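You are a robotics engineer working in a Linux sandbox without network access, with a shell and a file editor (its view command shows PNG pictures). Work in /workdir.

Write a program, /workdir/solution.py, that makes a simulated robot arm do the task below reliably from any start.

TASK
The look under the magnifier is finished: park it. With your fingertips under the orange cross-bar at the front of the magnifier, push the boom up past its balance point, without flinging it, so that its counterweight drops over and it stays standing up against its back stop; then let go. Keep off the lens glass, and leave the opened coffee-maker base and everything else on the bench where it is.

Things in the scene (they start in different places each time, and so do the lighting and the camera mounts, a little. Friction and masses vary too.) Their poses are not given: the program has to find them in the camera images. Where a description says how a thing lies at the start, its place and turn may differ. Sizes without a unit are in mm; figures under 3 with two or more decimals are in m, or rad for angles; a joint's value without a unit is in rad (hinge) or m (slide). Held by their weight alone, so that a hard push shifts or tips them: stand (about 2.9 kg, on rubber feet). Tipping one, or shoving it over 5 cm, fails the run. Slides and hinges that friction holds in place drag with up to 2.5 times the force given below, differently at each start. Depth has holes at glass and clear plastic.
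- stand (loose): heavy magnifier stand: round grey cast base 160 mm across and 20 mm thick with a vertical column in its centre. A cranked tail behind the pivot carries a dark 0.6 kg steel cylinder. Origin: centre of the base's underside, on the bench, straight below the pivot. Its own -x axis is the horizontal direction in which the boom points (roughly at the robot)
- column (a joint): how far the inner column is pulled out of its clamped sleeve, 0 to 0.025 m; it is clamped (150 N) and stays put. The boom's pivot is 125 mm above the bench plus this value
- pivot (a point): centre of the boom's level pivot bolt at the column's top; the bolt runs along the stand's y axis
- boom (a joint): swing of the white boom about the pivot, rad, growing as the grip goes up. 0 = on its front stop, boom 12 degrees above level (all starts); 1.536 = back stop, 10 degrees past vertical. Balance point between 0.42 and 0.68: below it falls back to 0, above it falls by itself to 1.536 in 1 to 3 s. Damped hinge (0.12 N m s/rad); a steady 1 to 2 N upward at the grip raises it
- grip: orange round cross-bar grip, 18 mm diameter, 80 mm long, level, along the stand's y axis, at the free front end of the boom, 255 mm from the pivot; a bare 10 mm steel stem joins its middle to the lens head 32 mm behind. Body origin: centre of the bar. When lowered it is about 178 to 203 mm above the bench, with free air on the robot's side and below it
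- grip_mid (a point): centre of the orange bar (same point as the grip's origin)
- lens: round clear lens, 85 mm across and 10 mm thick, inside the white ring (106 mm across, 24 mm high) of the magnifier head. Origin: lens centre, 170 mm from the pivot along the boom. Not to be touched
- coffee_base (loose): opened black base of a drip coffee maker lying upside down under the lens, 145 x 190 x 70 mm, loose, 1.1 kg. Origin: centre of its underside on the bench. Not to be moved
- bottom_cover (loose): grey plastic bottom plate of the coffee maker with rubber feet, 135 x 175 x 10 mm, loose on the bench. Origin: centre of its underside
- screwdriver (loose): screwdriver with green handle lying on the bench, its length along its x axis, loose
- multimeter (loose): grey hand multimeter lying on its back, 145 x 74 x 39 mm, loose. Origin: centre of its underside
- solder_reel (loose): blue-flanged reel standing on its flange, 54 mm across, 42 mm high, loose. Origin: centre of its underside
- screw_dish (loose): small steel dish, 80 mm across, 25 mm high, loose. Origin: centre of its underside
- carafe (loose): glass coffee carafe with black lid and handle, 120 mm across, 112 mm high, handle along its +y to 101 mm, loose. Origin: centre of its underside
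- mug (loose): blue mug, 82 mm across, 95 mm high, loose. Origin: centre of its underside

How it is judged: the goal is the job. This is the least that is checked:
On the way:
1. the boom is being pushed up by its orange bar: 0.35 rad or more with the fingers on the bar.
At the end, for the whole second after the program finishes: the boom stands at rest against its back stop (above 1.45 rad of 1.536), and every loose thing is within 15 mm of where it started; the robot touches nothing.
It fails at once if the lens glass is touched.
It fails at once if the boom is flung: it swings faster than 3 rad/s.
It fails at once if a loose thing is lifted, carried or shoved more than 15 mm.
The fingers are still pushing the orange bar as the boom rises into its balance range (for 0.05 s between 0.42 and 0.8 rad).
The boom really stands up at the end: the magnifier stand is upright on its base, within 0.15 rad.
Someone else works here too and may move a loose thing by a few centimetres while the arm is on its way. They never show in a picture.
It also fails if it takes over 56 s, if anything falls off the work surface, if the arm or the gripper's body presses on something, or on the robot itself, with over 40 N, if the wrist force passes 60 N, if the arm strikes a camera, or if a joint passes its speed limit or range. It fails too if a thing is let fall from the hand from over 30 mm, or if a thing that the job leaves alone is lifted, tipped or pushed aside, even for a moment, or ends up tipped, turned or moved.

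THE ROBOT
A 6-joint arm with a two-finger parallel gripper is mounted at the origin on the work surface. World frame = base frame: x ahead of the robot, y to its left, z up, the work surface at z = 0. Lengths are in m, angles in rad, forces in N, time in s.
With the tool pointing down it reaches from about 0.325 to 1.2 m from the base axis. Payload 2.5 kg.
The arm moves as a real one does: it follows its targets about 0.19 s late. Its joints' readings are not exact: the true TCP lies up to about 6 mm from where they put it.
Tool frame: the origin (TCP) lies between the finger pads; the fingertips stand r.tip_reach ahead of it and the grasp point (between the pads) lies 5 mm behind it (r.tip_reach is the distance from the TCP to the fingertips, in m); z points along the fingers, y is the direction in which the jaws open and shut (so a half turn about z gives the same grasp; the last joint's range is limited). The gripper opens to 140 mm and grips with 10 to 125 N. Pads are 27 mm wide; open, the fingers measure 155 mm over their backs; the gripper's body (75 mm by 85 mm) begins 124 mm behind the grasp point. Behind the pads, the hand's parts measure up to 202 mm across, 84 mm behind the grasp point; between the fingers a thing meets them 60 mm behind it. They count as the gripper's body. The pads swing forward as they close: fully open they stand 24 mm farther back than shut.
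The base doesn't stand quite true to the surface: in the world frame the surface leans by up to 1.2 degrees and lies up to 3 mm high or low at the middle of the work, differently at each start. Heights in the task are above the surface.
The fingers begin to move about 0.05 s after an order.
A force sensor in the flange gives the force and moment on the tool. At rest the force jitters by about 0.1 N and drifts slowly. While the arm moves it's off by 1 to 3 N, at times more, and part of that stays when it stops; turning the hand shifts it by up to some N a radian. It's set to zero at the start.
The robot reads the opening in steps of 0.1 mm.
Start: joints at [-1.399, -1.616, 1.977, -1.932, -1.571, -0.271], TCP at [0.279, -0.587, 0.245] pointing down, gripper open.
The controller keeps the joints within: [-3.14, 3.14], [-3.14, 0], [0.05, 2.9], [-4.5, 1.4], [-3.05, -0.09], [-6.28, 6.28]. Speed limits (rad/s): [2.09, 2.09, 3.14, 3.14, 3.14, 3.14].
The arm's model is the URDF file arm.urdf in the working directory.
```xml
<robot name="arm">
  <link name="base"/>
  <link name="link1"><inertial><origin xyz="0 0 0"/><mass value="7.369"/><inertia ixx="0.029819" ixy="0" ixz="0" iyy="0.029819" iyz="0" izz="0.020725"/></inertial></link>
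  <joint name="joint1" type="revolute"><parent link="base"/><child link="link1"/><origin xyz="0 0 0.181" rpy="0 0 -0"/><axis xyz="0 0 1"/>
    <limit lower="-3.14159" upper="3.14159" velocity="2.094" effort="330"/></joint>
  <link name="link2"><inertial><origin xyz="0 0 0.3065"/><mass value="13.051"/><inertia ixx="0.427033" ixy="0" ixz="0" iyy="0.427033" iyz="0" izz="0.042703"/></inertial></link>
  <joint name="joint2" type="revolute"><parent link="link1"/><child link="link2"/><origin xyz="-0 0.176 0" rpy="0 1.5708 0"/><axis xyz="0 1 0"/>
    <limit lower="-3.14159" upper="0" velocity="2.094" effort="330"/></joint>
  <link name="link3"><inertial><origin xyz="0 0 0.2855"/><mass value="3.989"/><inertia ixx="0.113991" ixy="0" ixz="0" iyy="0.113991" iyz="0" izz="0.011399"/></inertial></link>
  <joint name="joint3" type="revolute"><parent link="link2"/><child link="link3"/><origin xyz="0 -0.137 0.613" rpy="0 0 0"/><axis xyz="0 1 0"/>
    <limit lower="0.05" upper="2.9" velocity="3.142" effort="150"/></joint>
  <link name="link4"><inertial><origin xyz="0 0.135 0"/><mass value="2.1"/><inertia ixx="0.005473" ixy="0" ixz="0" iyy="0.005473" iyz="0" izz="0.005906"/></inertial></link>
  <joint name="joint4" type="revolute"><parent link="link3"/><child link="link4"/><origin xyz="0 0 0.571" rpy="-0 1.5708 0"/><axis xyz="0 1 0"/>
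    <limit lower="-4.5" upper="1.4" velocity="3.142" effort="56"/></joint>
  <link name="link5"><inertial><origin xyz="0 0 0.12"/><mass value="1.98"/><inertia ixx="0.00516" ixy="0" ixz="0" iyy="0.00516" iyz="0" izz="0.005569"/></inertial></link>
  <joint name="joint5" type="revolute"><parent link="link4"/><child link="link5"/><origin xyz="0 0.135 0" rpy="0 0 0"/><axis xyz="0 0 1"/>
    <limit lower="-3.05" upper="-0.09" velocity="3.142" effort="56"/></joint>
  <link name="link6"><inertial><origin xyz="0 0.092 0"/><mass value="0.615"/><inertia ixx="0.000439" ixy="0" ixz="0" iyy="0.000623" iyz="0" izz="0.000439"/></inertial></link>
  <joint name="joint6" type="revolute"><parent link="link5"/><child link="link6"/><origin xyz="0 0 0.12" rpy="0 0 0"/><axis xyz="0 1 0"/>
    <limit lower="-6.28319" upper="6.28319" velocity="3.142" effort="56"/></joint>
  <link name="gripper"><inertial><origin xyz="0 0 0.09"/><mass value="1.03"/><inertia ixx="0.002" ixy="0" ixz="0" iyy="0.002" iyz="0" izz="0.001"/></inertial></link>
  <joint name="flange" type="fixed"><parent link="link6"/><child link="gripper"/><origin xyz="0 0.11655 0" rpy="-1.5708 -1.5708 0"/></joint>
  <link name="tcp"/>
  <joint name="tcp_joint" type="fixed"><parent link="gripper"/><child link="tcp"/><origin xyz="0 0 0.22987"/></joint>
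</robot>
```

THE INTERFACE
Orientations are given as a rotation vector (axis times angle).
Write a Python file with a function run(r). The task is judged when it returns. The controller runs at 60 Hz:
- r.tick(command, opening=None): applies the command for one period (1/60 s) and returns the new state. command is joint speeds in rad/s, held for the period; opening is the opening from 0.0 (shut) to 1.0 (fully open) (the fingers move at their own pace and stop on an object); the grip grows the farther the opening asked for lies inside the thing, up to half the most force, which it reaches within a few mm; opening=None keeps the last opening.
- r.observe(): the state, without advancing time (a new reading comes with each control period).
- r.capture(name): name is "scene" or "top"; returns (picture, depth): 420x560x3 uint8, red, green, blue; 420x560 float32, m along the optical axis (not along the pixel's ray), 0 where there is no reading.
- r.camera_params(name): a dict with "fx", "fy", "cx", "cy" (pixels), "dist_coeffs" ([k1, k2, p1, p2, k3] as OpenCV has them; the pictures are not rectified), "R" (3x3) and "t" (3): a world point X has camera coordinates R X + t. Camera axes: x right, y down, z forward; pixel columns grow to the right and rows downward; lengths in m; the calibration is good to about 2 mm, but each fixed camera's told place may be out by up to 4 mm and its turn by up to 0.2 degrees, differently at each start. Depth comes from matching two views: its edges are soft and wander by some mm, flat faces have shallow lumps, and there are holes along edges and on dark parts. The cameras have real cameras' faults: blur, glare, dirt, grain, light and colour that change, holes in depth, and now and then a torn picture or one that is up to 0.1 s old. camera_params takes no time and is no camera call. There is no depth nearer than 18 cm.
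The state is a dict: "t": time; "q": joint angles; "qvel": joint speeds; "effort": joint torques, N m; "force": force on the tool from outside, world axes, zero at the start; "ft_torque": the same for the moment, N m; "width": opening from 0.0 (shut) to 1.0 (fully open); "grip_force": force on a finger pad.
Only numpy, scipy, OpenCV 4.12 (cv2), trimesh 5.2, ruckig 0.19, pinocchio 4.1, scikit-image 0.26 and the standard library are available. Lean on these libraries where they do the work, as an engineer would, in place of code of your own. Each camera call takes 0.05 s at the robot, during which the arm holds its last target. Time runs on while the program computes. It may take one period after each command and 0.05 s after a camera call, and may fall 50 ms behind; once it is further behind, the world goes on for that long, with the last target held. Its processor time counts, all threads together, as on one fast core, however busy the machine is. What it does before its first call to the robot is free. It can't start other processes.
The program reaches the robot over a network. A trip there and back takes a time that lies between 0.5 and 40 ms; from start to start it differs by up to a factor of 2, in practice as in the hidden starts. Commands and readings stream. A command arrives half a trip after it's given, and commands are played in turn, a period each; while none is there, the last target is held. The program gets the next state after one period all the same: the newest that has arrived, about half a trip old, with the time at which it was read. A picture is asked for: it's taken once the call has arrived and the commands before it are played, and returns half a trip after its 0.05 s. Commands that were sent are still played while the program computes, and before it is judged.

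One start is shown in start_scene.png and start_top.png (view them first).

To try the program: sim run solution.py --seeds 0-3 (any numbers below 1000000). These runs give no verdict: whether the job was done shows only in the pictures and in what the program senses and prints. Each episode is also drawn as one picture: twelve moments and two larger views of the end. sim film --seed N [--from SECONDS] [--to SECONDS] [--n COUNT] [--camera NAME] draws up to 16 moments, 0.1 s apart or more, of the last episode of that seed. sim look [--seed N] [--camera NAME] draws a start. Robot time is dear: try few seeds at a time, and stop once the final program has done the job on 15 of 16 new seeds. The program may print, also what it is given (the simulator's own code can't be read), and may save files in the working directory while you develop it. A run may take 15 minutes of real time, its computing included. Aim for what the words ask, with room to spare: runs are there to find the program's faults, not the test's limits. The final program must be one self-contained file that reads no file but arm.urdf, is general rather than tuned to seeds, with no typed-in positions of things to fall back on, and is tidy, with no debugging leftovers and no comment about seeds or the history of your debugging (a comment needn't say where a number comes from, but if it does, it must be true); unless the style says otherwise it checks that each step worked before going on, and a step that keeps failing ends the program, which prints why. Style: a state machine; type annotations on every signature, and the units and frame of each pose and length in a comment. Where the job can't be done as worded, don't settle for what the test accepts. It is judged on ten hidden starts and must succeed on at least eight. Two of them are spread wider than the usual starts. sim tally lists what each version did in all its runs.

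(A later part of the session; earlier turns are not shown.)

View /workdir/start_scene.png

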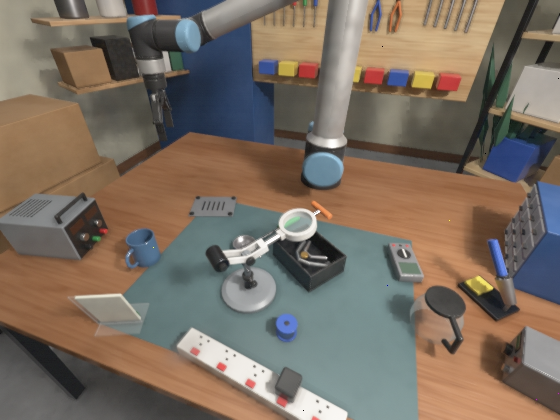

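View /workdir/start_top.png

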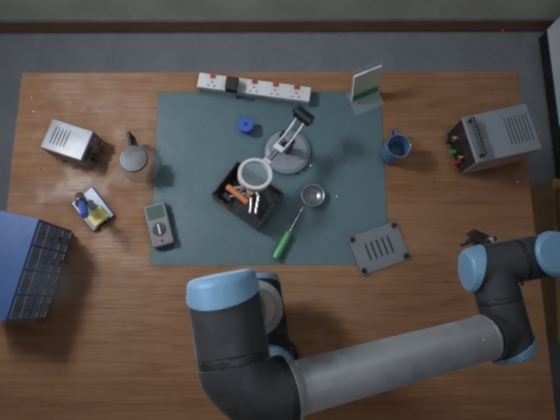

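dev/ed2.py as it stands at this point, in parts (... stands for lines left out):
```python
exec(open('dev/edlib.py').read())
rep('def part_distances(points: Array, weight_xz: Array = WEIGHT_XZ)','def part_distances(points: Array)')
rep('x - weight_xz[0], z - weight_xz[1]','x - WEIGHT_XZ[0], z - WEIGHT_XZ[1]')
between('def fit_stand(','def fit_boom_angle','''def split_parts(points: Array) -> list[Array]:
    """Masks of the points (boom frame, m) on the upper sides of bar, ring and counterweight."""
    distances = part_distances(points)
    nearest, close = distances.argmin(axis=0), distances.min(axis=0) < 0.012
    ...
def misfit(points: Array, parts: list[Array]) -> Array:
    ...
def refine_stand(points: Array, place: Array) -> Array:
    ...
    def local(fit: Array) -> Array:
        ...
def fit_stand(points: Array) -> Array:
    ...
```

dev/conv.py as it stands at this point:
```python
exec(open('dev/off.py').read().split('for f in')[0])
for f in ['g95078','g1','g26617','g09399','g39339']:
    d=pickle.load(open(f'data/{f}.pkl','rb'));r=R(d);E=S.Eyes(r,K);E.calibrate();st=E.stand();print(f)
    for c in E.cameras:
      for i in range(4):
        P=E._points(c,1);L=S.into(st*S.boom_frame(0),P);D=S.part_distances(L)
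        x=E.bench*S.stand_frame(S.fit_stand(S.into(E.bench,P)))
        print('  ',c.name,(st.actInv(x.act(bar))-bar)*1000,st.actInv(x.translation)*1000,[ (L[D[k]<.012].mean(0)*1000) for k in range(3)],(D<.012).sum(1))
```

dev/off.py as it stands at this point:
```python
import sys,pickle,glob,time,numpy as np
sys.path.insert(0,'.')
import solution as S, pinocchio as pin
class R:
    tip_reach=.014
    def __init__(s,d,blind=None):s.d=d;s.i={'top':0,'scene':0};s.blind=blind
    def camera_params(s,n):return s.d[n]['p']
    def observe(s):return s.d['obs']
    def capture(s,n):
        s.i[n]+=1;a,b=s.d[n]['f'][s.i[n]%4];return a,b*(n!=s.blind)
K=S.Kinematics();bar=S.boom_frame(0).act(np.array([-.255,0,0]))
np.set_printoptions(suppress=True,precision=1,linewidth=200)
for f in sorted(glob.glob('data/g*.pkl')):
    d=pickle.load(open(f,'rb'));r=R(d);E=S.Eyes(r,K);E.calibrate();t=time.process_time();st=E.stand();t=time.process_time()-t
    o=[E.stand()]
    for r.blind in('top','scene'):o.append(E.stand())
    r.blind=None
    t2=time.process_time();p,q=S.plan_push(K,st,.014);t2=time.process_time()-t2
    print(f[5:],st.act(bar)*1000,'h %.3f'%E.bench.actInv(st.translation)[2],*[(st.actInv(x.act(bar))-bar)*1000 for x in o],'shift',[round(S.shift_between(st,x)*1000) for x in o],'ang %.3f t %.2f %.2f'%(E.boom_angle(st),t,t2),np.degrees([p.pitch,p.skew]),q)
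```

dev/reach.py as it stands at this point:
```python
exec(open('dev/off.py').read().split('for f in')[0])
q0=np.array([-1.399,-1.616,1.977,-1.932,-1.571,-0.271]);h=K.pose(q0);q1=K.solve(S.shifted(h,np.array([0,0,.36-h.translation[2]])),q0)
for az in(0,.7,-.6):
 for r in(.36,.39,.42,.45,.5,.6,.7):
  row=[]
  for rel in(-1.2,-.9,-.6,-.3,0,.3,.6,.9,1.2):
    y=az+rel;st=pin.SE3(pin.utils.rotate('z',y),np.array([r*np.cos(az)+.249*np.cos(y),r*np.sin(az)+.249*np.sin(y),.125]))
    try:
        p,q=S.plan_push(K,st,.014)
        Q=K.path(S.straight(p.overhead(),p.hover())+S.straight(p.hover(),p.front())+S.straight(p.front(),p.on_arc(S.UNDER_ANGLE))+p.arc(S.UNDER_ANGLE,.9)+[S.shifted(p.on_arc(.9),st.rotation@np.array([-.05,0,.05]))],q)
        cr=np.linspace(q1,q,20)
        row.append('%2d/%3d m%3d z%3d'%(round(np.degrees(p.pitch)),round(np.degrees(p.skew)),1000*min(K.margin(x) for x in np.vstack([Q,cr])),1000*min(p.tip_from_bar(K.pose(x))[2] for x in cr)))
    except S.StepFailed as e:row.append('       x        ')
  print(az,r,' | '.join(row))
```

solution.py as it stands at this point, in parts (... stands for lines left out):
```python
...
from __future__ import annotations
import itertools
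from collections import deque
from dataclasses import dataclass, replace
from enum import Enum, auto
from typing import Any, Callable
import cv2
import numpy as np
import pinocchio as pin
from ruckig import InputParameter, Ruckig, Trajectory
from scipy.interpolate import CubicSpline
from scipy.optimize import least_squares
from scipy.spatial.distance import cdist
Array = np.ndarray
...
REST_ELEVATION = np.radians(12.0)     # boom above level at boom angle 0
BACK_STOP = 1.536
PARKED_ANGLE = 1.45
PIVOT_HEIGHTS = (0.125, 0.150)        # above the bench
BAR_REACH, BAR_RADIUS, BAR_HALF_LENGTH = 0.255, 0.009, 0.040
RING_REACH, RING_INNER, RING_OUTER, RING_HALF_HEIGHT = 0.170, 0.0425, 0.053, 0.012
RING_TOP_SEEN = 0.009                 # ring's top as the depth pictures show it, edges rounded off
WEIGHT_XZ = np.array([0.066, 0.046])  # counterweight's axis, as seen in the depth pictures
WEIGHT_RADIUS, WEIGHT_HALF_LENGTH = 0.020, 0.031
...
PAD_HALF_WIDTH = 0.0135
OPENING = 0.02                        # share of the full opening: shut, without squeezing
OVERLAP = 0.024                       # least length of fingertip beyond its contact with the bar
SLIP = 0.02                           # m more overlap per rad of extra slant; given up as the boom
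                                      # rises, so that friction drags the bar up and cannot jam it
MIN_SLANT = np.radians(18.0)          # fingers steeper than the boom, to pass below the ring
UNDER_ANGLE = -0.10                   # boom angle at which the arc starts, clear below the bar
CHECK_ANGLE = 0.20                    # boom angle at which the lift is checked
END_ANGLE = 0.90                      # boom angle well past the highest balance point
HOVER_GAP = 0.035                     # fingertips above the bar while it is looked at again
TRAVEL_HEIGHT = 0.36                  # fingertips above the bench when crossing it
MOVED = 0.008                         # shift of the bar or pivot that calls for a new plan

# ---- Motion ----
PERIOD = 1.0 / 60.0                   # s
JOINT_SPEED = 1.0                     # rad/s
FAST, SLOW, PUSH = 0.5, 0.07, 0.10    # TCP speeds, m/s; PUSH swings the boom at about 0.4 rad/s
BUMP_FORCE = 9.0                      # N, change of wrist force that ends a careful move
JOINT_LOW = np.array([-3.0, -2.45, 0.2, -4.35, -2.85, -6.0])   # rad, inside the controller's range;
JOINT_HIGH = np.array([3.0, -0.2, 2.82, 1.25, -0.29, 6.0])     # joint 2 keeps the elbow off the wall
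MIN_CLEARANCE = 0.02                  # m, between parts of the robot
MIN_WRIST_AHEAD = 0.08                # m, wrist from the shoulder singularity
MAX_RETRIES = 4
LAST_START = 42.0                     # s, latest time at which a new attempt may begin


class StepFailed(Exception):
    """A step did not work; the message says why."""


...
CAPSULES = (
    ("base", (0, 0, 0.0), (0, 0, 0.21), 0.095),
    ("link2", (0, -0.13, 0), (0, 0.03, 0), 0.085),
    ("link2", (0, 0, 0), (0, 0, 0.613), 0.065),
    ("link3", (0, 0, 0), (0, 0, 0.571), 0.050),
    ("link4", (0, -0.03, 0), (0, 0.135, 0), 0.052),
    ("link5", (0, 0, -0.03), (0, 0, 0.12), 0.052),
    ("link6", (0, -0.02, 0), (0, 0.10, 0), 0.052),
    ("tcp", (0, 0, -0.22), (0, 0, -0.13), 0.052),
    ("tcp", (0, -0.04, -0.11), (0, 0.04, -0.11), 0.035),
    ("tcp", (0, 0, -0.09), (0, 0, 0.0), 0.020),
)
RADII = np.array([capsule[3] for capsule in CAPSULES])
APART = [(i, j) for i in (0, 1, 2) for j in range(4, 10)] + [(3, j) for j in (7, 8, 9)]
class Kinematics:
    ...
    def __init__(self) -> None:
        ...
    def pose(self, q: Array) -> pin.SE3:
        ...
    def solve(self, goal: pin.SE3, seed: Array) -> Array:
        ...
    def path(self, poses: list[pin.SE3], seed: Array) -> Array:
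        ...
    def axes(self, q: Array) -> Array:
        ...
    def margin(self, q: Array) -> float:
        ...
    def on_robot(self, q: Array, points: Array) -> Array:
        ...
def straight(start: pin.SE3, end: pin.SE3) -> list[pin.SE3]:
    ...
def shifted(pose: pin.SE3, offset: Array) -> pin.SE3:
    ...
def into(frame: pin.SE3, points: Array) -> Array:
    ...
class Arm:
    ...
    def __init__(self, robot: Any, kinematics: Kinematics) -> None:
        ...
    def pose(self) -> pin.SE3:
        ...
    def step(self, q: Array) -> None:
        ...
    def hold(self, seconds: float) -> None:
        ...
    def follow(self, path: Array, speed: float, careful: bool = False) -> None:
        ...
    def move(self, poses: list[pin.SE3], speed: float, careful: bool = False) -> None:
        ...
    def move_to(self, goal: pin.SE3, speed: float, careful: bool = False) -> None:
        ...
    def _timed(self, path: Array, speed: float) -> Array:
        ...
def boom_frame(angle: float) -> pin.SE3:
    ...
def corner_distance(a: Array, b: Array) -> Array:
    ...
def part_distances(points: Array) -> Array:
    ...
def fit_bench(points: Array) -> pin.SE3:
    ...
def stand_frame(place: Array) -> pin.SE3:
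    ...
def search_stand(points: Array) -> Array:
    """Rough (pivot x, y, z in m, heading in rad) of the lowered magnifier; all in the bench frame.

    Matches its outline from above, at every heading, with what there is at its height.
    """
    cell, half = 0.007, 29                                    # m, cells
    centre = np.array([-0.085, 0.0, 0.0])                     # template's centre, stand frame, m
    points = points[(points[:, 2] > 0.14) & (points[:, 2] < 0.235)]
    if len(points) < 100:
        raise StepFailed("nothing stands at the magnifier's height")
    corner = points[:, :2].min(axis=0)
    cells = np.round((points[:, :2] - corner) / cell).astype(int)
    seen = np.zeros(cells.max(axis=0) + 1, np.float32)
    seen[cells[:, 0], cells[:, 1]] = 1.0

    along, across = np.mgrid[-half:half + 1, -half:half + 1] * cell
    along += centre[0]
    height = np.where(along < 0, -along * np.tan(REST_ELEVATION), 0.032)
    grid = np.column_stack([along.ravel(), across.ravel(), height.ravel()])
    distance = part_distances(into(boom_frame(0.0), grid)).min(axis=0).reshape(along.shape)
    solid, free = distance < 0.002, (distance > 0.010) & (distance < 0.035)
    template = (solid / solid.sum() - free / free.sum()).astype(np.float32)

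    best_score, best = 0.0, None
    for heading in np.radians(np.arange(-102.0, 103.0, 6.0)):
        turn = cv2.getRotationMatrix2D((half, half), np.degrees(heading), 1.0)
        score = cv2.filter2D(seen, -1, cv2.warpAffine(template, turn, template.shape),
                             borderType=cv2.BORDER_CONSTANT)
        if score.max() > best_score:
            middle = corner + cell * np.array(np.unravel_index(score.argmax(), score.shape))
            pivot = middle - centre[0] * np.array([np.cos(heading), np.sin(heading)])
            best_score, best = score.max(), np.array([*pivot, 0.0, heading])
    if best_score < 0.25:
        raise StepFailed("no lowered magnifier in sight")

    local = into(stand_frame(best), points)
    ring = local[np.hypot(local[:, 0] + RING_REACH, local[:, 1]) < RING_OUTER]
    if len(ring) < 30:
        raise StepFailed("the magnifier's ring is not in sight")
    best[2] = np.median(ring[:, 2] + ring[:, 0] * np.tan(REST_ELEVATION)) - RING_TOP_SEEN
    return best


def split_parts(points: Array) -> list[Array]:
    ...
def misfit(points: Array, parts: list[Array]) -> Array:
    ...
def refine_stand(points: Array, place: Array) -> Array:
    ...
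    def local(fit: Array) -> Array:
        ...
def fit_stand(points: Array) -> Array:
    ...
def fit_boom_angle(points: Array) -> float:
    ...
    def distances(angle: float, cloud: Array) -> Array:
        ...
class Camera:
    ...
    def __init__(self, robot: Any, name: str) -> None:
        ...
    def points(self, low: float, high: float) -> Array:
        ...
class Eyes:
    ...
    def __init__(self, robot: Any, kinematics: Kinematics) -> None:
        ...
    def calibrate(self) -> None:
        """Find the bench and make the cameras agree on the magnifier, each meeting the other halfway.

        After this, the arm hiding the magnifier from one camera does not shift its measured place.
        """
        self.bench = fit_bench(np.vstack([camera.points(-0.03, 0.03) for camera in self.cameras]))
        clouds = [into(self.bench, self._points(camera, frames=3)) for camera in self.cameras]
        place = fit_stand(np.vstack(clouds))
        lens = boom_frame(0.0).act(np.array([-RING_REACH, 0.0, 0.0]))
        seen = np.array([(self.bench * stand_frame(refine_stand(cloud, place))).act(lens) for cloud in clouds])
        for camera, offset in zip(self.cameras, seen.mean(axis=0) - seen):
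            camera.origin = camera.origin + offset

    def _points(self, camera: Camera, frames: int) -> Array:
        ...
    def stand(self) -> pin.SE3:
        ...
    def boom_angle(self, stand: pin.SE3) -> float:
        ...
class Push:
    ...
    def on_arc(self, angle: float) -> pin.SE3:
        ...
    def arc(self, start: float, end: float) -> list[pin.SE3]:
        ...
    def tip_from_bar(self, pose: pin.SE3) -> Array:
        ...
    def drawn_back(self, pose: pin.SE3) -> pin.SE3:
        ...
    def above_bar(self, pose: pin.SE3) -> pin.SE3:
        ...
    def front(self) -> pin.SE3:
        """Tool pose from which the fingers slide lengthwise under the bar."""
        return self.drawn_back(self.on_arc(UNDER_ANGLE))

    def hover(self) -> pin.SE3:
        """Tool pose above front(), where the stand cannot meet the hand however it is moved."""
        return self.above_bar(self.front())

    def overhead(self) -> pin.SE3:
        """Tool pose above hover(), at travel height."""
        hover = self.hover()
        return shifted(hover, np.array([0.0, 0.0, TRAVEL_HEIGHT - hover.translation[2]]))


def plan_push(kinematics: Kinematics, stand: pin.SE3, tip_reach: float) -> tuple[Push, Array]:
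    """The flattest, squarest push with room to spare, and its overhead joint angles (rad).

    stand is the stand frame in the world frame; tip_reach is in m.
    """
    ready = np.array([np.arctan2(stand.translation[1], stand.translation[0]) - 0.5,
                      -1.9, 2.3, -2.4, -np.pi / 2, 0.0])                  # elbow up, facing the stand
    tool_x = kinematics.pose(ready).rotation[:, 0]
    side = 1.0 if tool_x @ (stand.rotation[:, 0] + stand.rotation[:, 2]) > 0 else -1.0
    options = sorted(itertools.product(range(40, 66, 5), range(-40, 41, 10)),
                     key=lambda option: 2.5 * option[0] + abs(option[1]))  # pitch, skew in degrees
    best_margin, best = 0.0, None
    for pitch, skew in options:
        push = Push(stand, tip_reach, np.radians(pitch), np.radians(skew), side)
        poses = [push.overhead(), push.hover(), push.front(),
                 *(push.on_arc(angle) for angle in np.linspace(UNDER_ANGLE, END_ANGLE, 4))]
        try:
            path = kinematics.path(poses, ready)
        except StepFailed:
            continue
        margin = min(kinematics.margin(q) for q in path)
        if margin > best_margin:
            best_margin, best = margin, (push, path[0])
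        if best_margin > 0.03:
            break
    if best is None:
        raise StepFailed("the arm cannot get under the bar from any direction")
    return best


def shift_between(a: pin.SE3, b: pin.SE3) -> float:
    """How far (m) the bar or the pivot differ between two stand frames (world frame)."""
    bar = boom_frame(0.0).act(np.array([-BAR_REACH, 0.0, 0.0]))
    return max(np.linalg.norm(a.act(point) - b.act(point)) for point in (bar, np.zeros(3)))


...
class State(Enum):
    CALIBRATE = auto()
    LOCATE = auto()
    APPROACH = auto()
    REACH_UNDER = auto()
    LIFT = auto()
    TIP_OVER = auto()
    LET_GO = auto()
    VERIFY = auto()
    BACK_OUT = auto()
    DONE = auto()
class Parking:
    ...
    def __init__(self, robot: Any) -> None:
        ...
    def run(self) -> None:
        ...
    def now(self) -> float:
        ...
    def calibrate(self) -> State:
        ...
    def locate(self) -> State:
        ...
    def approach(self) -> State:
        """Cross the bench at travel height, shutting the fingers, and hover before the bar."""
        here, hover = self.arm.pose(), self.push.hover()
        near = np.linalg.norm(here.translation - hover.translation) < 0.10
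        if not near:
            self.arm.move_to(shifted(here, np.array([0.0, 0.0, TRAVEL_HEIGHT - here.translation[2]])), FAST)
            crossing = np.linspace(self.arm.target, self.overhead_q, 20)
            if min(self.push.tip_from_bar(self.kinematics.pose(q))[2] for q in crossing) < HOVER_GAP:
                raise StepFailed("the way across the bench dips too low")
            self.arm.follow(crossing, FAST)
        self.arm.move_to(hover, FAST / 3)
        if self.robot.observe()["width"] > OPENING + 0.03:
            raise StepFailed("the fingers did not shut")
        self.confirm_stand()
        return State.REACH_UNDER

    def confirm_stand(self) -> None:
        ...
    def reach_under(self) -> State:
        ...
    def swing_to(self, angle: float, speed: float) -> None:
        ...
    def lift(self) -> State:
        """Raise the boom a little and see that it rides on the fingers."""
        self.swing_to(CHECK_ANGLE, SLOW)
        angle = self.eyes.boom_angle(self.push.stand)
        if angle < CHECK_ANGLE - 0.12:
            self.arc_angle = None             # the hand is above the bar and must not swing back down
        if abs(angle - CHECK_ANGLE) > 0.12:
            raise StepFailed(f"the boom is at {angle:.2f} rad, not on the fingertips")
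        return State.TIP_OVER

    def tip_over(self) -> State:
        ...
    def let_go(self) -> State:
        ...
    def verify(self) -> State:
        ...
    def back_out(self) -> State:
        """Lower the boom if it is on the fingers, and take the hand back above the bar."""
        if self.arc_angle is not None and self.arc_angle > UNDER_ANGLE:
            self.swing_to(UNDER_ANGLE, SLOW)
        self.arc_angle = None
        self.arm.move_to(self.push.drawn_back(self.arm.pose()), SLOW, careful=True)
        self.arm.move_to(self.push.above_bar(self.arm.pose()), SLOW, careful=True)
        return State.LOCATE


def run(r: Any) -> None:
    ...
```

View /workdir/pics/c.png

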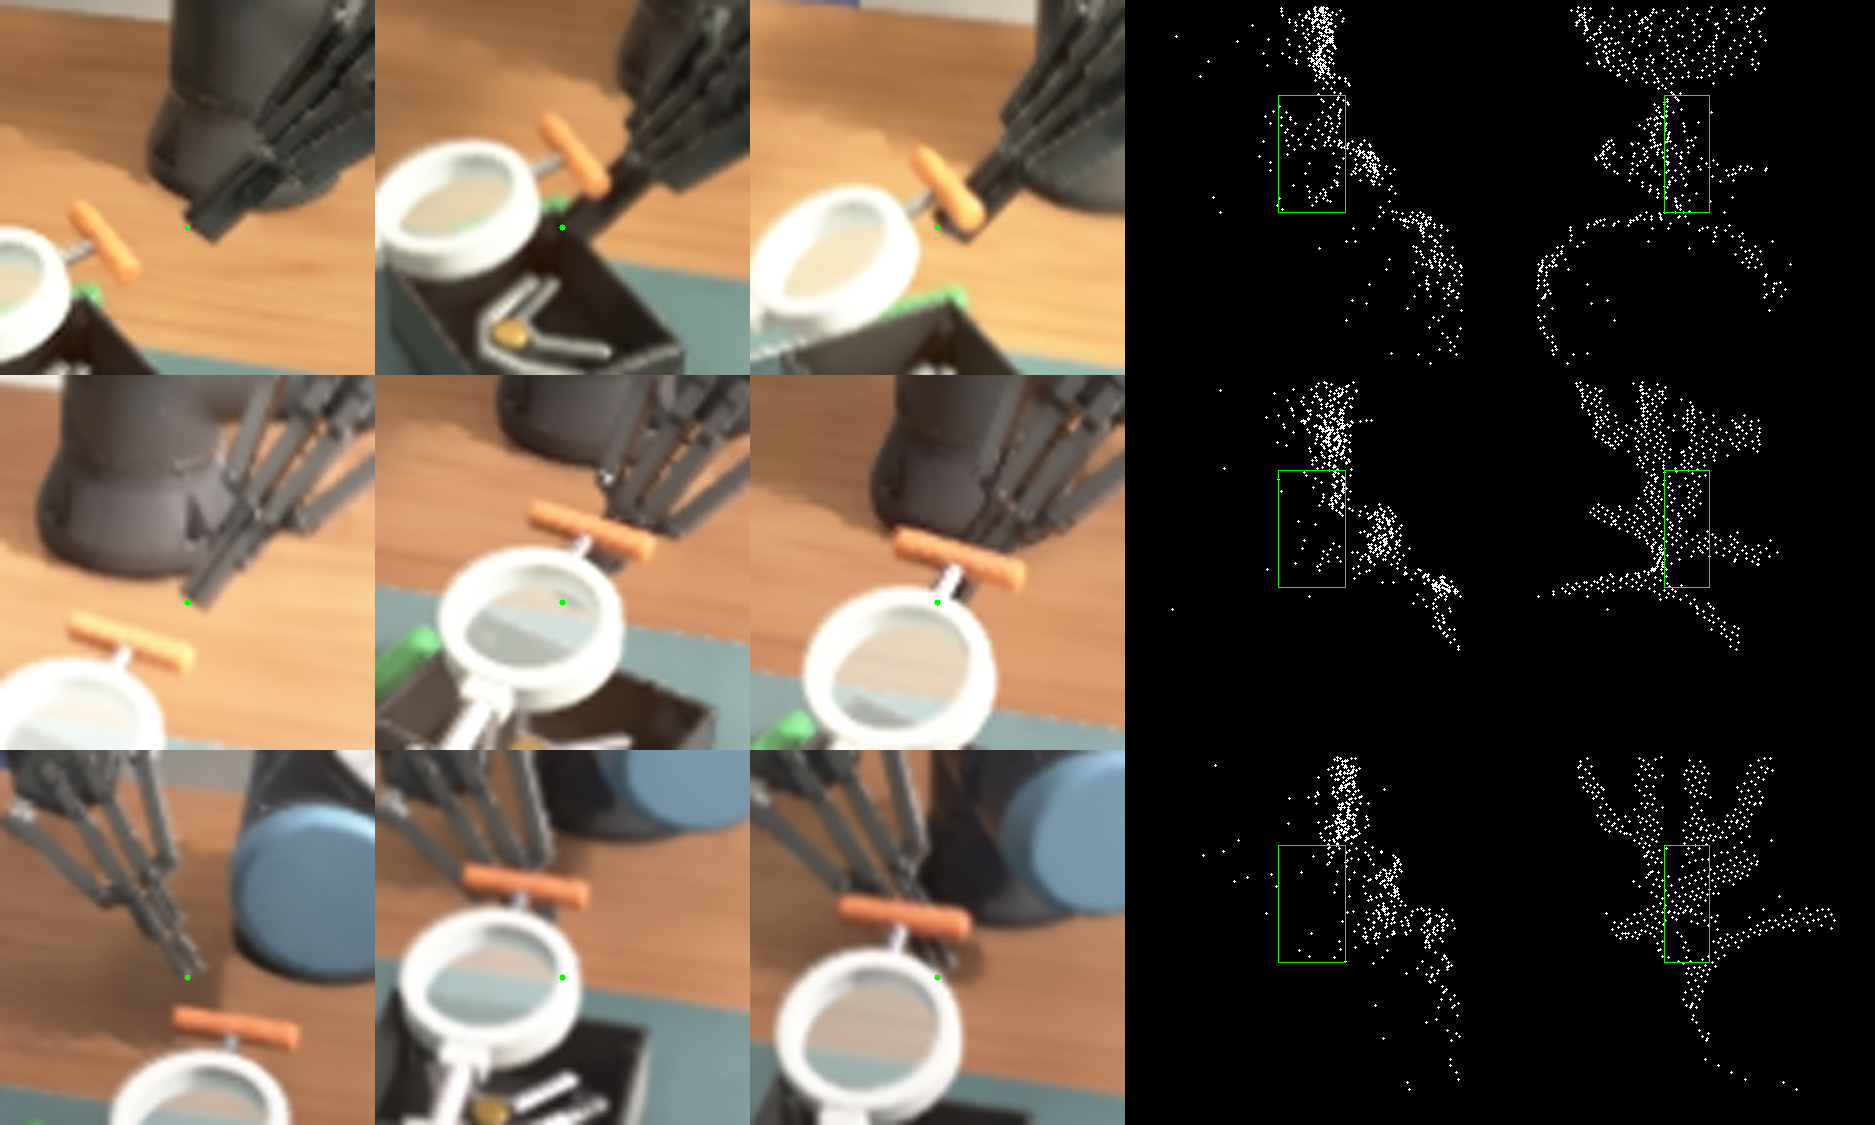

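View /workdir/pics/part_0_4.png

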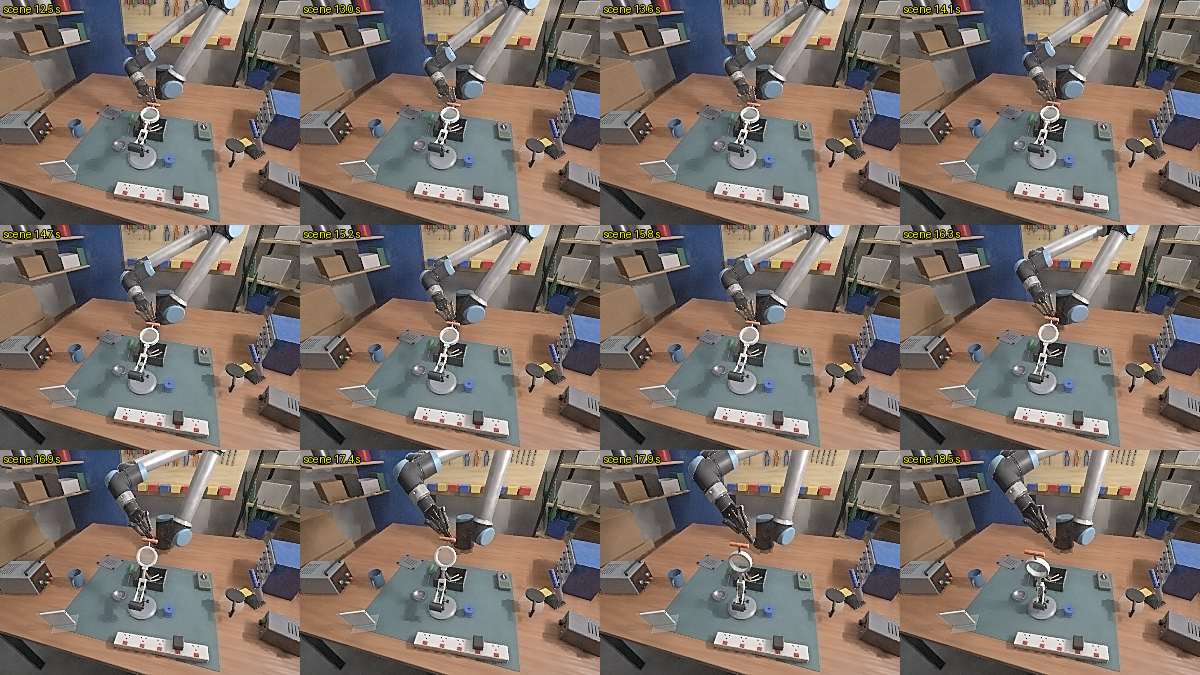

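```bash
cd /workdir; cat > dev/ed3.py <<'E'
exec(open('dev/edlib.py').read())
between('        here, hover = self.arm.pose()','        if self.robot.observe()["width"]','''        self.arm.move_to(at_travel_height(self.arm.pose()), FAST)
        crossing = np.linspace(self.arm.target, self.overhead_q, 20)
        if min(self.push.tip_from_bar(self.kinematics.pose(q))[2] for q in crossing) < HOVER_GAP:
            raise StepFailed("the way across the bench dips too low")
        self.arm.follow(crossing, FAST)
        self.arm.move_to(self.push.hover(), BRISK)
''')
between('''
    def overhead(self)''','def plan_push','''

def at_travel_height(pose: pin.SE3) -> pin.SE3:
    """A tool pose (world frame, m) moved vertically to the travel height."""
    return shifted(pose, np.array([0.0, 0.0, TRAVEL_HEIGHT - pose.translation[2]]))


''')
rep('push.overhead(), push.hover()','at_travel_height(push.hover()), push.hover()')
rep('FAST / 3)','BRISK)')
rep('''FAST, SLOW, PUSH = 0.5, 0.07, 0.10    # TCP speeds, m/s; PUSH swings the boom at about 0.4 rad/s
BUMP_FORCE = 9.0 ''','''FAST, BRISK, SLOW = 0.5, 0.16, 0.07   # TCP speeds, m/s
PUSH = 0.10                           # TCP speed, m/s, that swings the boom at about 0.4 rad/s
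BUMP_FORCE = 7.0 ''')
rep('LAST_START = 42.0','LAST_START = 35.0')
rep('# fingertips above the bench when crossing it','# TCP height, world frame, when crossing the bench')
rep('''MOVED = 0.008 ''','''RIDING = 0.12                         # most that the angles of hand and boom differ while in contact
MOVED = 0.008 ''')
between('        if angle < CHECK_ANGLE - 0.12','            raise StepFailed(f"the boom is at','''        if abs(angle - CHECK_ANGLE) > RIDING:
''')
rep('''        if self.arc_angle is not None and self.arc_angle > UNDER_ANGLE:
''','''        if (self.arc_angle is not None and self.arc_angle > UNDER_ANGLE
                and self.eyes.boom_angle(self.push.stand) > self.arc_angle - RIDING):
''')
rep('''        seen = np.array([(self.bench * stand_frame(refine_stand(cloud, place))).act(lens) for cloud in clouds])
''','''        try:
            stands = [self.bench * stand_frame(refine_stand(cloud, place)) for cloud in clouds]
        except StepFailed:
            print("Only one camera sees the magnifier well; the cameras stay as calibrated.")
            return
        seen = np.array([stand.act(lens) for stand in stands])
''')
save()
E
python3 dev/ed3.py; export OMP_NUM_THREADS=1
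cat > dev/chk.py <<'E'
exec(open('dev/off.py').read().split('for f in')[0])
import cv2,itertools
# match scores with and without the magnifier
sc=[];f2=cv2.filter2D
def spy(*a,**k):
    v=f2(*a,**k);sc.append(v.max());return v
cv2.filter2D=spy
for f in sorted(glob.glob('data/g*.pkl')):
    r=R(pickle.load(open(f,'rb')));E=S.Eyes(r,K);E.calibrate();sc.clear();st=E.stand();a=np.array(sc);far=a[abs(np.arange(len(a))-a.argmax())>4].max()
    r.blind='top';sc.clear();E.stand();b=max(sc);r.blind=None
    P=np.vstack([E._points(c,2) for c in E.cameras]);P=P[np.linalg.norm(P-st.act(np.array([-.08,0,0])),axis=1)>.22];sc.clear()
    try:S.fit_stand(S.into(E.bench,P));m='FALSE FIT'
    except S.StepFailed as e:m=e
    print('%.2f other heading %.2f scene only %.2f without %.2f'%(a.max(),far,b,max(sc)),m)
# replanning after a move
rng=np.random.default_rng(0);bad=0;lo=1;zz=1
def mk(b,y):return pin.SE3(pin.utils.rotate('z',y),np.r_[b+.249*np.array([np.cos(y),np.sin(y)]),.125])
for i in range(150):
    az=rng.uniform(-.4,.6);b=rng.uniform(.42,.55)*np.array([np.cos(az),np.sin(az)]);y=az+rng.uniform(-.7,.7)
    p,q=S.plan_push(K,mk(b,y),.014);t=rng.uniform(0,7);p2,q2=S.plan_push(K,mk(b+.04*np.array([np.cos(t),np.sin(t)]),y+rng.uniform(-.2,.2)),.014)
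    cr=np.linspace(q,q2,20);lo=min(lo,min(K.margin(x) for x in cr));zz=min(zz,min(p2.tip_from_bar(K.pose(x))[2] for x in cr))
print('replan crossings: margin',lo,'height',zz)
E
python3 dev/chk.py
cat > dev/fault_tail.py <<'E'

_P=Parking
class Parking(_P):
    def __init__(s,r):
        super().__init__(r); k='%05d'%(abs(r.camera_params('top')['t'][0])*1e7%1e5)
        real=s.eyes.stand; n=[0]
        if k=='26617':      # first attempt aims 6 cm short and misses the bar
            def st():
                n[0]+=1; x=real(); return x*pin.SE3(np.eye(3),np.array([-.06,0,0])) if n[0]<=4 else x
            s.eyes.stand=st
            ba=s.eyes.boom_angle; s.eyes.boom_angle=lambda _:ba(s.true); 
            cal=s.eyes.calibrate
            def c(): cal(); s.true=real()
            s.eyes.calibrate=c
        if k=='22938':      # stand seems to jump with the fingers under it, then a false bump during the push
            def st():
                n[0]+=1; x=real(); return x*pin.SE3(np.eye(3),np.array([0.01,.02,0])) if n[0]<=3 else x
            s.eyes.stand=st
        if k=='44439':      # false bump early in the push, later watch the fall
            step=s.arm.step; m=[0]
            def sp(q):
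                step(q)
                if s.arc_angle==CHECK_ANGLE:
                    m[0]+=1
                    if 20<m[0]<26: s.arm.forces[-1]=s.arm.forces[-1]+12
            s.arm.step=sp
            sw=s.swing_to
            def swing(a,v):
                if a==END_ANGLE and m[0]>26:
                    sw(.72,v); cl=[]
                    for i in range(30): cl.append((s.eyes.cameras[0].points(.11,.46),s.now()))
                    print([(round(t,2),round(fit_boom_angle(into(s.push.stand,c[~s.kinematics.on_robot(s.arm.target,c)])),2)) for c,t in cl])
                sw(a,v)
            s.swing_to=swing
E
cat solution.py dev/fault_tail.py dev/wrap_tail.py > dev/wf.py; sim run dev/wf.py --seeds 2-4
```

```text
0.81 other heading 0.48 scene only 0.74 without 0.38 too little of the magnifier is in sight
0.86 other heading 0.49 scene only 0.80 without 0.40 the pivot seems to be 0.173 m high
0.81 other heading 0.47 scene only 0.76 without 0.43 too little of the magnifier is in sight
0.81 other heading 0.46 scene only 0.76 without 0.44 too little of the magnifier is in sight
0.85 other heading 0.46 scene only 0.81 without 0.38 too little of the magnifier is in sight
0.79 other heading 0.47 scene only 0.74 without 0.41 the pivot seems to be 0.172 m high
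0.84 other heading 0.47 scene only 0.79 without 0.38 too little of the magnifier is in sight
0.92 other heading 0.48 scene only 0.84 without 0.38 too little of the magnifier is in sight
0.86 other heading 0.48 scene only 0.78 without 0.39 the pivot seems to be 0.173 m high
0.80 other heading 0.48 scene only 0.78 without 0.40 the pivot seems to be 0.171 m high
replan crossings: margin 0.03007502099402656 height 0.0033860464438425844
seed 2: stopped at 35.48 s: the program stopped with an error, or used up its computing time (35.48 s, 1.82 s of it while the program computed)
  peaks (forces smoothed over 0.04 s; joint_speed as a share of its limit): {'wrist_N': 2.37, 'joint_speed': 0.43}
  printed:
    Traceback (most recent call last):
      File "/workdir/dev/wf.py", line 753, in run
        k='%05d'%(abs(log['cam']['top']['t'][0])*1e7%1e5); print('log',k); pickle.dump(log,open(f'/workdir/logs/{k}.pkl','wb'))
                                                                           ~~~~~~~~~~~^^^^^^^^^^^^^^^^^^^^^^^^^^^^^^^^^^^^^^^^^
    OSError: [Errno 27] File too large
      1.2-1.6 stand [413.8  22.1 195.2]
      1.2-1.6 locate [ 45. -10.]
      7.2-7.6 stand [413.6  22.5 194.6]
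      1.6-7.6 approach 
      9.3-9.8 stand [414.2  22.8 195. ]
      11.9-12.3 stand [413.7  22.2 194.7]
      7.6-13.3 reach_under 
      15.3-15.5 boom_angle -0.004
    15.5 s: LIFT failed: the boom is at -0.00 rad, not on the fingertips.
      15.5-15.6 boom_angle -0.001
      15.5-18.1 back_out 
      18.1-18.5 stand [452.4 -24.1 193.8]
      18.1-18.5 locate [ 45. -10.]
      22.1-22.5 stand [451.9 -23.8 194. ]
      18.5-22.5 approach 
      24.2-24.6 stand [451.8 -23.9 194.1]
      26.8-27.2 stand [452.1 -23.8 194.2]
      22.5-28.2 reach_under 
      30.2-30.4 boom_angle 0.197
      28.2-30.4 lift 
      33.1-33.2 boom_angle 1.526
      30.4-33.2 tip_over 
      33.2-34.5 let_go 
      34.5-34.7 boom_angle 1.537
      35.4-35.5 boom_angle 1.535
    35.5 s: parked; the boom stands at 1.54 rad.
    log 26617
seed 3: ran (34.83 s, 1.73 s of it while the program computed)
  peaks (forces smoothed over 0.04 s; joint_speed as a share of its limit): {'wrist_N': 2.45, 'joint_speed': 0.44}
  printed:
      0.8-1.2 stand [486.4  79.3 201.6]
      0.8-1.2 locate [ 45. -20.]
      6.7-7.1 stand [486.2  79.3 201.2]
      1.2-7.1 approach 
      8.8-9.2 stand [486.4  79.2 201.5]
      11.5-11.9 stand [472.   62.4 200.8]
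    11.9 s: REACH_UNDER failed: the stand has moved by 22 mm.
      11.9-15.9 back_out 
      15.9-16.3 stand [472.   62.4 201. ]
      15.9-16.3 locate [ 50. -20.]
      20.0-20.4 stand [472.3  62.1 201.2]
      16.3-20.4 approach 
      22.1-22.5 stand [472.1  62.1 201.1]
      24.7-25.1 stand [472.   62.3 201.2]
      20.4-26.0 reach_under 
      28.1-28.2 boom_angle 0.207
      26.0-28.2 lift 
      31.0-31.1 boom_angle 1.495
      28.2-31.1 tip_over 
      31.1-32.5 let_go 
      32.5-32.6 boom_angle 1.507
      33.3-33.4 boom_angle 1.506
    33.4 s: parked; the boom stands at 1.51 rad.
    log 22938
seed 4: stopped at 43.79 s: the program stopped with an error, or used up its computing time (43.79 s, 2.23 s of it while the program computed)
  peaks (forces smoothed over 0.04 s; joint_speed as a share of its limit): {'wrist_N': 1.86, 'joint_speed': 0.32}
  printed:
    Traceback (most recent call last):
      File "/workdir/dev/wf.py", line 753, in run
        k='%05d'%(abs(log['cam']['top']['t'][0])*1e7%1e5); print('log',k); pickle.dump(log,open(f'/workdir/logs/{k}.pkl','wb'))
                                                                           ~~~~~~~~~~~^^^^^^^^^^^^^^^^^^^^^^^^^^^^^^^^^^^^^^^^^
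    OSError: [Errno 27] File too large
      0.9-1.3 stand [463.2  14.2 200.2]
      0.9-1.3 locate [45. 40.]
      6.6-7.0 stand [463.3  13.8 199.7]
      1.3-7.0 approach 
      8.7-9.2 stand [463.1  13.8 200.5]
      11.7-12.1 stand [463.4  14.6 200.2]
      7.0-13.1 reach_under 
      15.1-15.2 boom_angle 0.205
      13.1-15.2 lift 
    16.3 s: TIP_OVER failed: the hand met 10 N.
      16.3-16.4 boom_angle 0.204
      16.3-22.8 back_out 
      22.8-23.1 stand [463.3  13.9 199.9]
      22.8-23.1 locate [45. 40.]
      26.7-27.1 stand [463.4  14.2 200.4]
      23.1-27.1 approach 
      28.9-29.3 stand [463.5  14.1 199.6]
      31.8-32.3 stand [463.3  14.1 200.1]
      27.1-33.3 reach_under 
      35.3-35.5 boom_angle 0.204
      33.3-35.5 lift 
    [(37.78, 0.81), (37.84, 0.84), (37.9, 0.88), (37.97, 0.92), (38.02, 0.96), (38.08, 1.02), (38.15, 1.08), (38.21, 1.15), (38.27, 1.24), (38.33, 1.33), (38.39, 1.43), (38.45, 1.53), (38.52, 1.5), (38.58, 1.52), (38.63, 1.51), (38.7, 1.51), (38.76, 1.51), (38.82, 1.51), (38.88, 1.51), (38.94, 1.51), (39.0, 1.52), (39.07, 1.51), (39.12, 1.51), (39.18, 1.51), (39.24, 1.51), (39.31, 1.51), (39.37, 1.51), (39.42, 1.51), (39.49, 1.51), (39.55, 1.51)]
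      41.4-41.5 boom_angle 1.516
      35.5-41.5 tip_over 
      41.5-42.8 let_go 
      42.8-43.0 boom_angle 1.513
      43.7-43.8 boom_angle 1.515
    43.8 s: parked; the boom stands at 1.52 rad.
    log 44439
seed 2 drawn, picture: /workdir/pics/film_16_2.png
seed 3 drawn, picture: /workdir/pics/film_16_3.png
seed 4 drawn, picture: /workdir/pics/film_16_4.png
3 run
```

```bash
cd /workdir; rm logs/*; cat > dev/ed4.py <<'E'
exec(open('dev/edlib.py').read())
rep('best_score < 0.25','best_score < 0.55')
between('        crossing = np.linspace','        self.arm.move_to(self.push.hover','''        self.arm.follow(plan_crossing(self.kinematics, self.arm.target, self.overhead_q), FAST)
''')
rep('''def shift_between''','''def plan_crossing(kinematics: Kinematics, start: Array, end: Array) -> Array:
    """Joint angles (n x 6, rad) from start to end (rad), the TCP staying at travel height."""
    return np.array([kinematics.solve(at_travel_height(kinematics.pose(q)), q)
                     for q in np.linspace(start, end, 20)])


def shift_between''')
save()
E
python3 dev/ed4.py; export OMP_NUM_THREADS=1
python3 - <<'E'
s=open('dev/chk.py').read()
s=s[:s.index('# match')]+s[s.index('# replanning'):].replace('np.linspace(q,q2,20)','S.plan_crossing(K,q,q2)').replace('range(150)','range(300)').replace('(.42,.55)','(.40,.55)')
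open('dev/chk2.py','w').write(s)
s=open('dev/reach.py').read().replace('p.overhead()','S.at_travel_height(p.hover())').replace('np.linspace(q1,q,20)','S.plan_crossing(K,q1,q)').replace('(0,.7,-.6)','(.6,-.5)')
open('dev/reach.py','w').write(s)
E
python3 dev/chk2.py; python3 dev/reach.py; awk 'length>108' solution.py; sed -n 1,70p solution.py; sed -n '/^class State/,$p' solution.py
```

```text
replan crossings: margin 0.03003650021250417 height 0.16798348422383255
0.6 0.36 45/  0 m 33 z167 | 45/-20 m 30 z167 | 55/-30 m 34 z167 | 65/-40 m 33 z167 | 65/-40 m  1 z167 | 65/ 40 m 35 z167 | 40/ 40 m 44 z167 | 40/ 20 m 39 z167 | 40/ 10 m 64 z167
0.6 0.39 45/  0 m 34 z167 | 45/-10 m 32 z167 | 55/-20 m 35 z167 | 60/-40 m 29 z167 | 65/ 40 m 29 z167 | 50/ 40 m 35 z167 | 40/ 30 m 45 z167 | 40/ 10 m 34 z167 | 40/  0 m 57 z167
0.6 0.42 45/  0 m 34 z167 | 45/-10 m 33 z167 | 50/-20 m 36 z167 | 60/-30 m 39 z167 | 55/ 40 m 32 z167 | 40/ 40 m 52 z167 | 40/ 20 m 46 z167 | 40/ 10 m 71 z167 | 40/  0 m 91 z167
0.6 0.45 45/  0 m 34 z167 | 45/-10 m 33 z167 | 45/-20 m 30 z167 | 50/-30 m 30 z167 | 50/ 40 m 48 z167 | 40/ 30 m 51 z167 | 40/ 10 m 36 z167 | 40/  0 m 57 z167 | 40/  0 m 98 z167
0.6 0.5 40/ 10 m 30 z167 | 40/  0 m 33 z167 | 45/-10 m 35 z167 | 50/-20 m 32 z167 | 40/ 40 m 44 z167 | 40/ 20 m 37 z167 | 40/ 10 m 54 z167 | 40/  0 m 68 z167 | 40/  0 m 98 z167
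0.6 0.6 40/ 10 m 31 z167 | 40/  0 m 36 z167 | 40/  0 m 45 z167 | 40/-10 m 31 z167 | 50/  0 m 34 z167 | 40/ 10 m 36 z167 | 40/  0 m 50 z167 | 40/  0 m 98 z167 | 40/  0 m 98 z167
0.6 0.7 40/ 10 m 33 z167 | 40/  0 m 37 z167 | 40/  0 m 59 z167 | 40/  0 m 55 z167 | 40/  0 m 38 z167 | 40/  0 m 51 z167 | 40/  0 m 92 z167 | 40/  0 m 98 z167 | 40/  0 m 98 z167
-0.5 0.36 45/  0 m 33 z167 | 45/-20 m 30 z167 | 55/-30 m 34 z167 | 65/-40 m 33 z167 | 65/-40 m  1 z167 | 65/ 40 m 35 z167 | 40/ 40 m 44 z167 | 40/ 20 m 39 z167 | 40/ 10 m 64 z167
-0.5 0.39 45/  0 m 34 z167 | 45/-10 m 32 z167 | 55/-20 m 35 z167 | 60/-40 m 29 z167 | 65/ 40 m 29 z167 | 50/ 40 m 35 z167 | 40/ 30 m 45 z167 | 40/ 10 m 34 z167 | 40/  0 m 57 z167
-0.5 0.42 45/  0 m 34 z167 | 45/-10 m 33 z167 | 50/-20 m 36 z167 | 60/-30 m 39 z167 | 55/ 40 m 32 z167 | 40/ 40 m 52 z167 | 40/ 20 m 46 z167 | 40/ 10 m 71 z167 | 40/  0 m 91 z167
-0.5 0.45 45/  0 m 34 z167 | 45/-10 m 33 z167 | 45/-20 m 30 z167 | 50/-30 m 30 z167 | 50/ 40 m 48 z167 | 40/ 30 m 51 z167 | 40/ 10 m 36 z167 | 40/  0 m 57 z167 | 40/  0 m 98 z167
-0.5 0.5 40/ 10 m 30 z167 | 40/  0 m 33 z167 | 45/-10 m 35 z167 | 50/-20 m 32 z167 | 40/ 40 m 44 z167 | 40/ 20 m 37 z167 | 40/ 10 m 54 z167 | 40/  0 m 68 z167 | 40/  0 m 98 z167
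-0.5 0.6 40/ 10 m 31 z167 | 40/  0 m 36 z167 | 40/  0 m 45 z167 | 40/-10 m 31 z167 | 50/  0 m 34 z167 | 40/ 10 m 36 z167 | 40/  0 m 50 z167 | 40/  0 m 98 z167 | 40/  0 m 98 z167
-0.5 0.7 40/ 10 m 33 z167 | 40/  0 m 37 z167 | 40/  0 m 59 z167 | 40/  0 m 55 z167 | 40/  0 m 38 z167 | 40/  0 m 51 z167 | 40/  0 m 92 z167 | 40/  0 m 98 z167 | 40/  0 m 98 z167
"""Park a bench magnifier: push its boom up by the orange cross-bar until it tips over.

The magnifier is found by fitting its shape to the depth of both cameras. The shut
fingers, slanted downward, slide under the bar and follow its arc about the pivot.

Units: m, rad, s, N. Frames:
  world  the robot's base frame.
  bench  the world frame tilted and raised so that the bench top is z = 0.
  stand  origin at the boom's pivot, z normal to the bench, the boom points along -x.
  boom   the stand frame turned about y so that the bar lies on its -x axis.
  tool   origin at the TCP, z along the fingers, y along the jaws' travel.
"""
from __future__ import annotations

import itertools
from collections import deque
from dataclasses import dataclass, replace
from enum import Enum, auto
from typing import Any, Callable

import cv2
import numpy as np
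import pinocchio as pin
from ruckig import InputParameter, Ruckig, Trajectory
from scipy.interpolate import CubicSpline
from scipy.optimize import least_squares
from scipy.spatial.distance import cdist

Array = np.ndarray

# ---- The magnifier: lengths in m in the boom frame, angles in rad ----
REST_ELEVATION = np.radians(12.0)     # boom above level at boom angle 0
BACK_STOP = 1.536
PARKED_ANGLE = 1.45
PIVOT_HEIGHTS = (0.125, 0.150)        # above the bench
BAR_REACH, BAR_RADIUS, BAR_HALF_LENGTH = 0.255, 0.009, 0.040
RING_REACH, RING_INNER, RING_OUTER, RING_HALF_HEIGHT = 0.170, 0.0425, 0.053, 0.012
RING_TOP_SEEN = 0.009                 # ring's top as the depth pictures show it, edges rounded off
WEIGHT_XZ = np.array([0.066, 0.046])  # counterweight's axis, as seen in the depth pictures
WEIGHT_RADIUS, WEIGHT_HALF_LENGTH = 0.020, 0.031

# ---- The push: lengths in m, angles in rad ----
PAD_HALF_WIDTH = 0.0135
OPENING = 0.02                        # share of the full opening: shut, without squeezing
OVERLAP = 0.024                       # least length of fingertip beyond its contact with the bar
SLIP = 0.02                           # m more overlap per rad of extra slant; given up as the boom
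                                      # rises, so that friction drags the bar up and cannot jam it
MIN_SLANT = np.radians(18.0)          # fingers steeper than the boom, to pass below the ring
UNDER_ANGLE = -0.10                   # boom angle at which the arc starts, clear below the bar
CHECK_ANGLE = 0.20                    # boom angle at which the lift is checked
END_ANGLE = 0.90                      # boom angle well past the highest balance point
HOVER_GAP = 0.035                     # fingertips above the bar while it is looked at again
TRAVEL_HEIGHT = 0.36                  # TCP height, world frame, when crossing the bench
RIDING = 0.12                         # most that the angles of hand and boom differ while in contact
MOVED = 0.008                         # shift of the bar or pivot that calls for a new plan

# ---- Motion ----
PERIOD = 1.0 / 60.0                   # s
JOINT_SPEED = 1.0                     # rad/s
FAST, BRISK, SLOW = 0.5, 0.16, 0.07   # TCP speeds, m/s
PUSH = 0.10                           # TCP speed, m/s, that swings the boom at about 0.4 rad/s
BUMP_FORCE = 7.0                      # N, change of wrist force that ends a careful move
JOINT_LOW = np.array([-3.0, -2.45, 0.2, -4.35, -2.85, -6.0])   # rad, inside the controller's range;
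JOINT_HIGH = np.array([3.0, -0.2, 2.82, 1.25, -0.29, 6.0])     # joint 2 keeps the elbow off the wall
MIN_CLEARANCE = 0.02                  # m, between parts of the robot
MIN_WRIST_AHEAD = 0.08                # m, wrist from the shoulder singularity
MAX_RETRIES = 4
LAST_START = 35.0                     # s, latest time at which a new attempt may begin


class State(Enum):
    CALIBRATE = auto()
    LOCATE = auto()
    APPROACH = auto()
    REACH_UNDER = auto()
    LIFT = auto()
    TIP_OVER = auto()
    LET_GO = auto()
    VERIFY = auto()
    BACK_OUT = auto()
    DONE = auto()


class Parking:
    """The job. Each handler does one step, checks it, and returns the next state."""

    def __init__(self, robot: Any) -> None:
        self.robot = robot
        self.kinematics = Kinematics()
        self.arm = Arm(robot, self.kinematics)
        self.eyes = Eyes(robot, self.kinematics)
        self.push: Push | None = None
        self.overhead_q: Array | None = None      # rad
        self.arc_angle: float | None = None       # rad, where on the arc the hand is, if it is

    def run(self) -> None:
        """Step through the states until the boom is parked or a step keeps failing."""
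        steps: dict[State, tuple[Callable[[], State], State]] = {   # handler, state after a failure
            State.CALIBRATE: (self.calibrate, State.CALIBRATE),
            State.LOCATE: (self.locate, State.LOCATE),
            State.APPROACH: (self.approach, State.LOCATE),
            State.REACH_UNDER: (self.reach_under, State.BACK_OUT),
            State.LIFT: (self.lift, State.BACK_OUT),
            State.TIP_OVER: (self.tip_over, State.BACK_OUT),
            State.LET_GO: (self.let_go, State.LET_GO),
            State.VERIFY: (self.verify, State.VERIFY),
            State.BACK_OUT: (self.back_out, State.BACK_OUT),
        }
        state, failures = State.CALIBRATE, dict.fromkeys(State, 0)
        while state is not State.DONE:
            handler, fallback = steps[state]
            if state is State.LOCATE and self.now() > LAST_START:
                print("Giving up: no time left for another attempt.")
                return
            try:
                state = handler()
            except StepFailed as reason:
                print(f"{self.now():.1f} s: {state.name} failed: {reason}.")
                failures[state] += 1
                if failures[state] > MAX_RETRIES:
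                    print(f"Giving up: {state.name} keeps failing.")
                    return
                state = fallback

    def now(self) -> float:
        """Time (s) since the start."""
        return self.robot.observe()["t"]

    def calibrate(self) -> State:
        """Line the cameras up while the arm is out of their way."""
        self.eyes.calibrate()
        return State.LOCATE

    def locate(self) -> State:
        """Find the magnifier and plan the push."""
        self.push, self.overhead_q = plan_push(self.kinematics, self.eyes.stand(), self.robot.tip_reach)
        return State.APPROACH

    def approach(self) -> State:
        """Cross the bench at travel height, shutting the fingers, and hover before the bar."""
        self.arm.move_to(at_travel_height(self.arm.pose()), FAST)
        self.arm.follow(plan_crossing(self.kinematics, self.arm.target, self.overhead_q), FAST)
        self.arm.move_to(self.push.hover(), BRISK)
        if self.robot.observe()["width"] > OPENING + 0.03:
            raise StepFailed("the fingers did not shut")
        self.confirm_stand()
        return State.REACH_UNDER

    def confirm_stand(self) -> None:
        """Look again and keep the push on the stand; fail if it has been moved."""
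        stand = self.eyes.stand()
        shift = shift_between(stand, self.push.stand)
        self.push = replace(self.push, stand=stand)
        if shift > MOVED:
            raise StepFailed(f"the stand has moved by {1000 * shift:.0f} mm")

    def reach_under(self) -> State:
        """Go down in front of the bar and slide the fingertips under it."""
        self.arm.move_to(self.push.front(), SLOW, careful=True)
        self.confirm_stand()
        self.arm.move_to(self.push.on_arc(UNDER_ANGLE), SLOW, careful=True)
        self.confirm_stand()
        self.arm.move_to(self.push.on_arc(UNDER_ANGLE), SLOW, careful=True)
        self.arc_angle = UNDER_ANGLE
        return State.LIFT

    def swing_to(self, angle: float, speed: float) -> None:
        """Move the hand along the bar's arc to a boom angle (rad) at a TCP speed (m/s)."""
        self.arm.move(self.push.arc(self.arc_angle, angle), speed, careful=True)
        self.arc_angle = angle

    def lift(self) -> State:
        """Raise the boom a little and see that it rides on the fingers."""
        self.swing_to(CHECK_ANGLE, SLOW)
        angle = self.eyes.boom_angle(self.push.stand)
        if abs(angle - CHECK_ANGLE) > RIDING:
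            raise StepFailed(f"the boom is at {angle:.2f} rad, not on the fingertips")
        return State.TIP_OVER

    def tip_over(self) -> State:
        """Push through the balance range and wait, ready to catch it, until the boom stands."""
        self.swing_to(END_ANGLE, PUSH)
        deadline = self.now() + 4.0
        while (angle := self.eyes.boom_angle(self.push.stand)) < END_ANGLE + 0.3:
            if self.now() > deadline:
                raise StepFailed(f"the boom stays at {angle:.2f} rad")
            self.arm.hold(0.2)
        return State.LET_GO

    def let_go(self) -> State:
        """Draw the hand back from the boom."""
        offset = self.push.stand.rotation @ np.array([-0.05, 0.0, 0.05])
        self.arm.move_to(shifted(self.push.on_arc(END_ANGLE), offset), BRISK)
        return State.VERIFY

    def verify(self) -> State:
        """See that the boom rests against its back stop."""
        first = self.eyes.boom_angle(self.push.stand)
        self.arm.hold(0.7)
        second = self.eyes.boom_angle(self.push.stand)
        if min(first, second) < PARKED_ANGLE or abs(second - first) > 0.03:
            raise StepFailed(f"the boom is not at rest on its stop ({first:.2f}, then {second:.2f} rad)")
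        print(f"{self.now():.1f} s: parked; the boom stands at {second:.2f} rad.")
        return State.DONE

    def back_out(self) -> State:
        """Lower the boom if it is on the fingers, and take the hand back above the bar."""
        if (self.arc_angle is not None and self.arc_angle > UNDER_ANGLE
                and self.eyes.boom_angle(self.push.stand) > self.arc_angle - RIDING):
            self.swing_to(UNDER_ANGLE, SLOW)
        self.arc_angle = None
        self.arm.move_to(self.push.drawn_back(self.arm.pose()), SLOW, careful=True)
        self.arm.move_to(self.push.above_bar(self.arm.pose()), SLOW, careful=True)
        return State.LOCATE


def run(r: Any) -> None:
    """Entry point: park the magnifier with robot r."""
    Parking(r).run()
```

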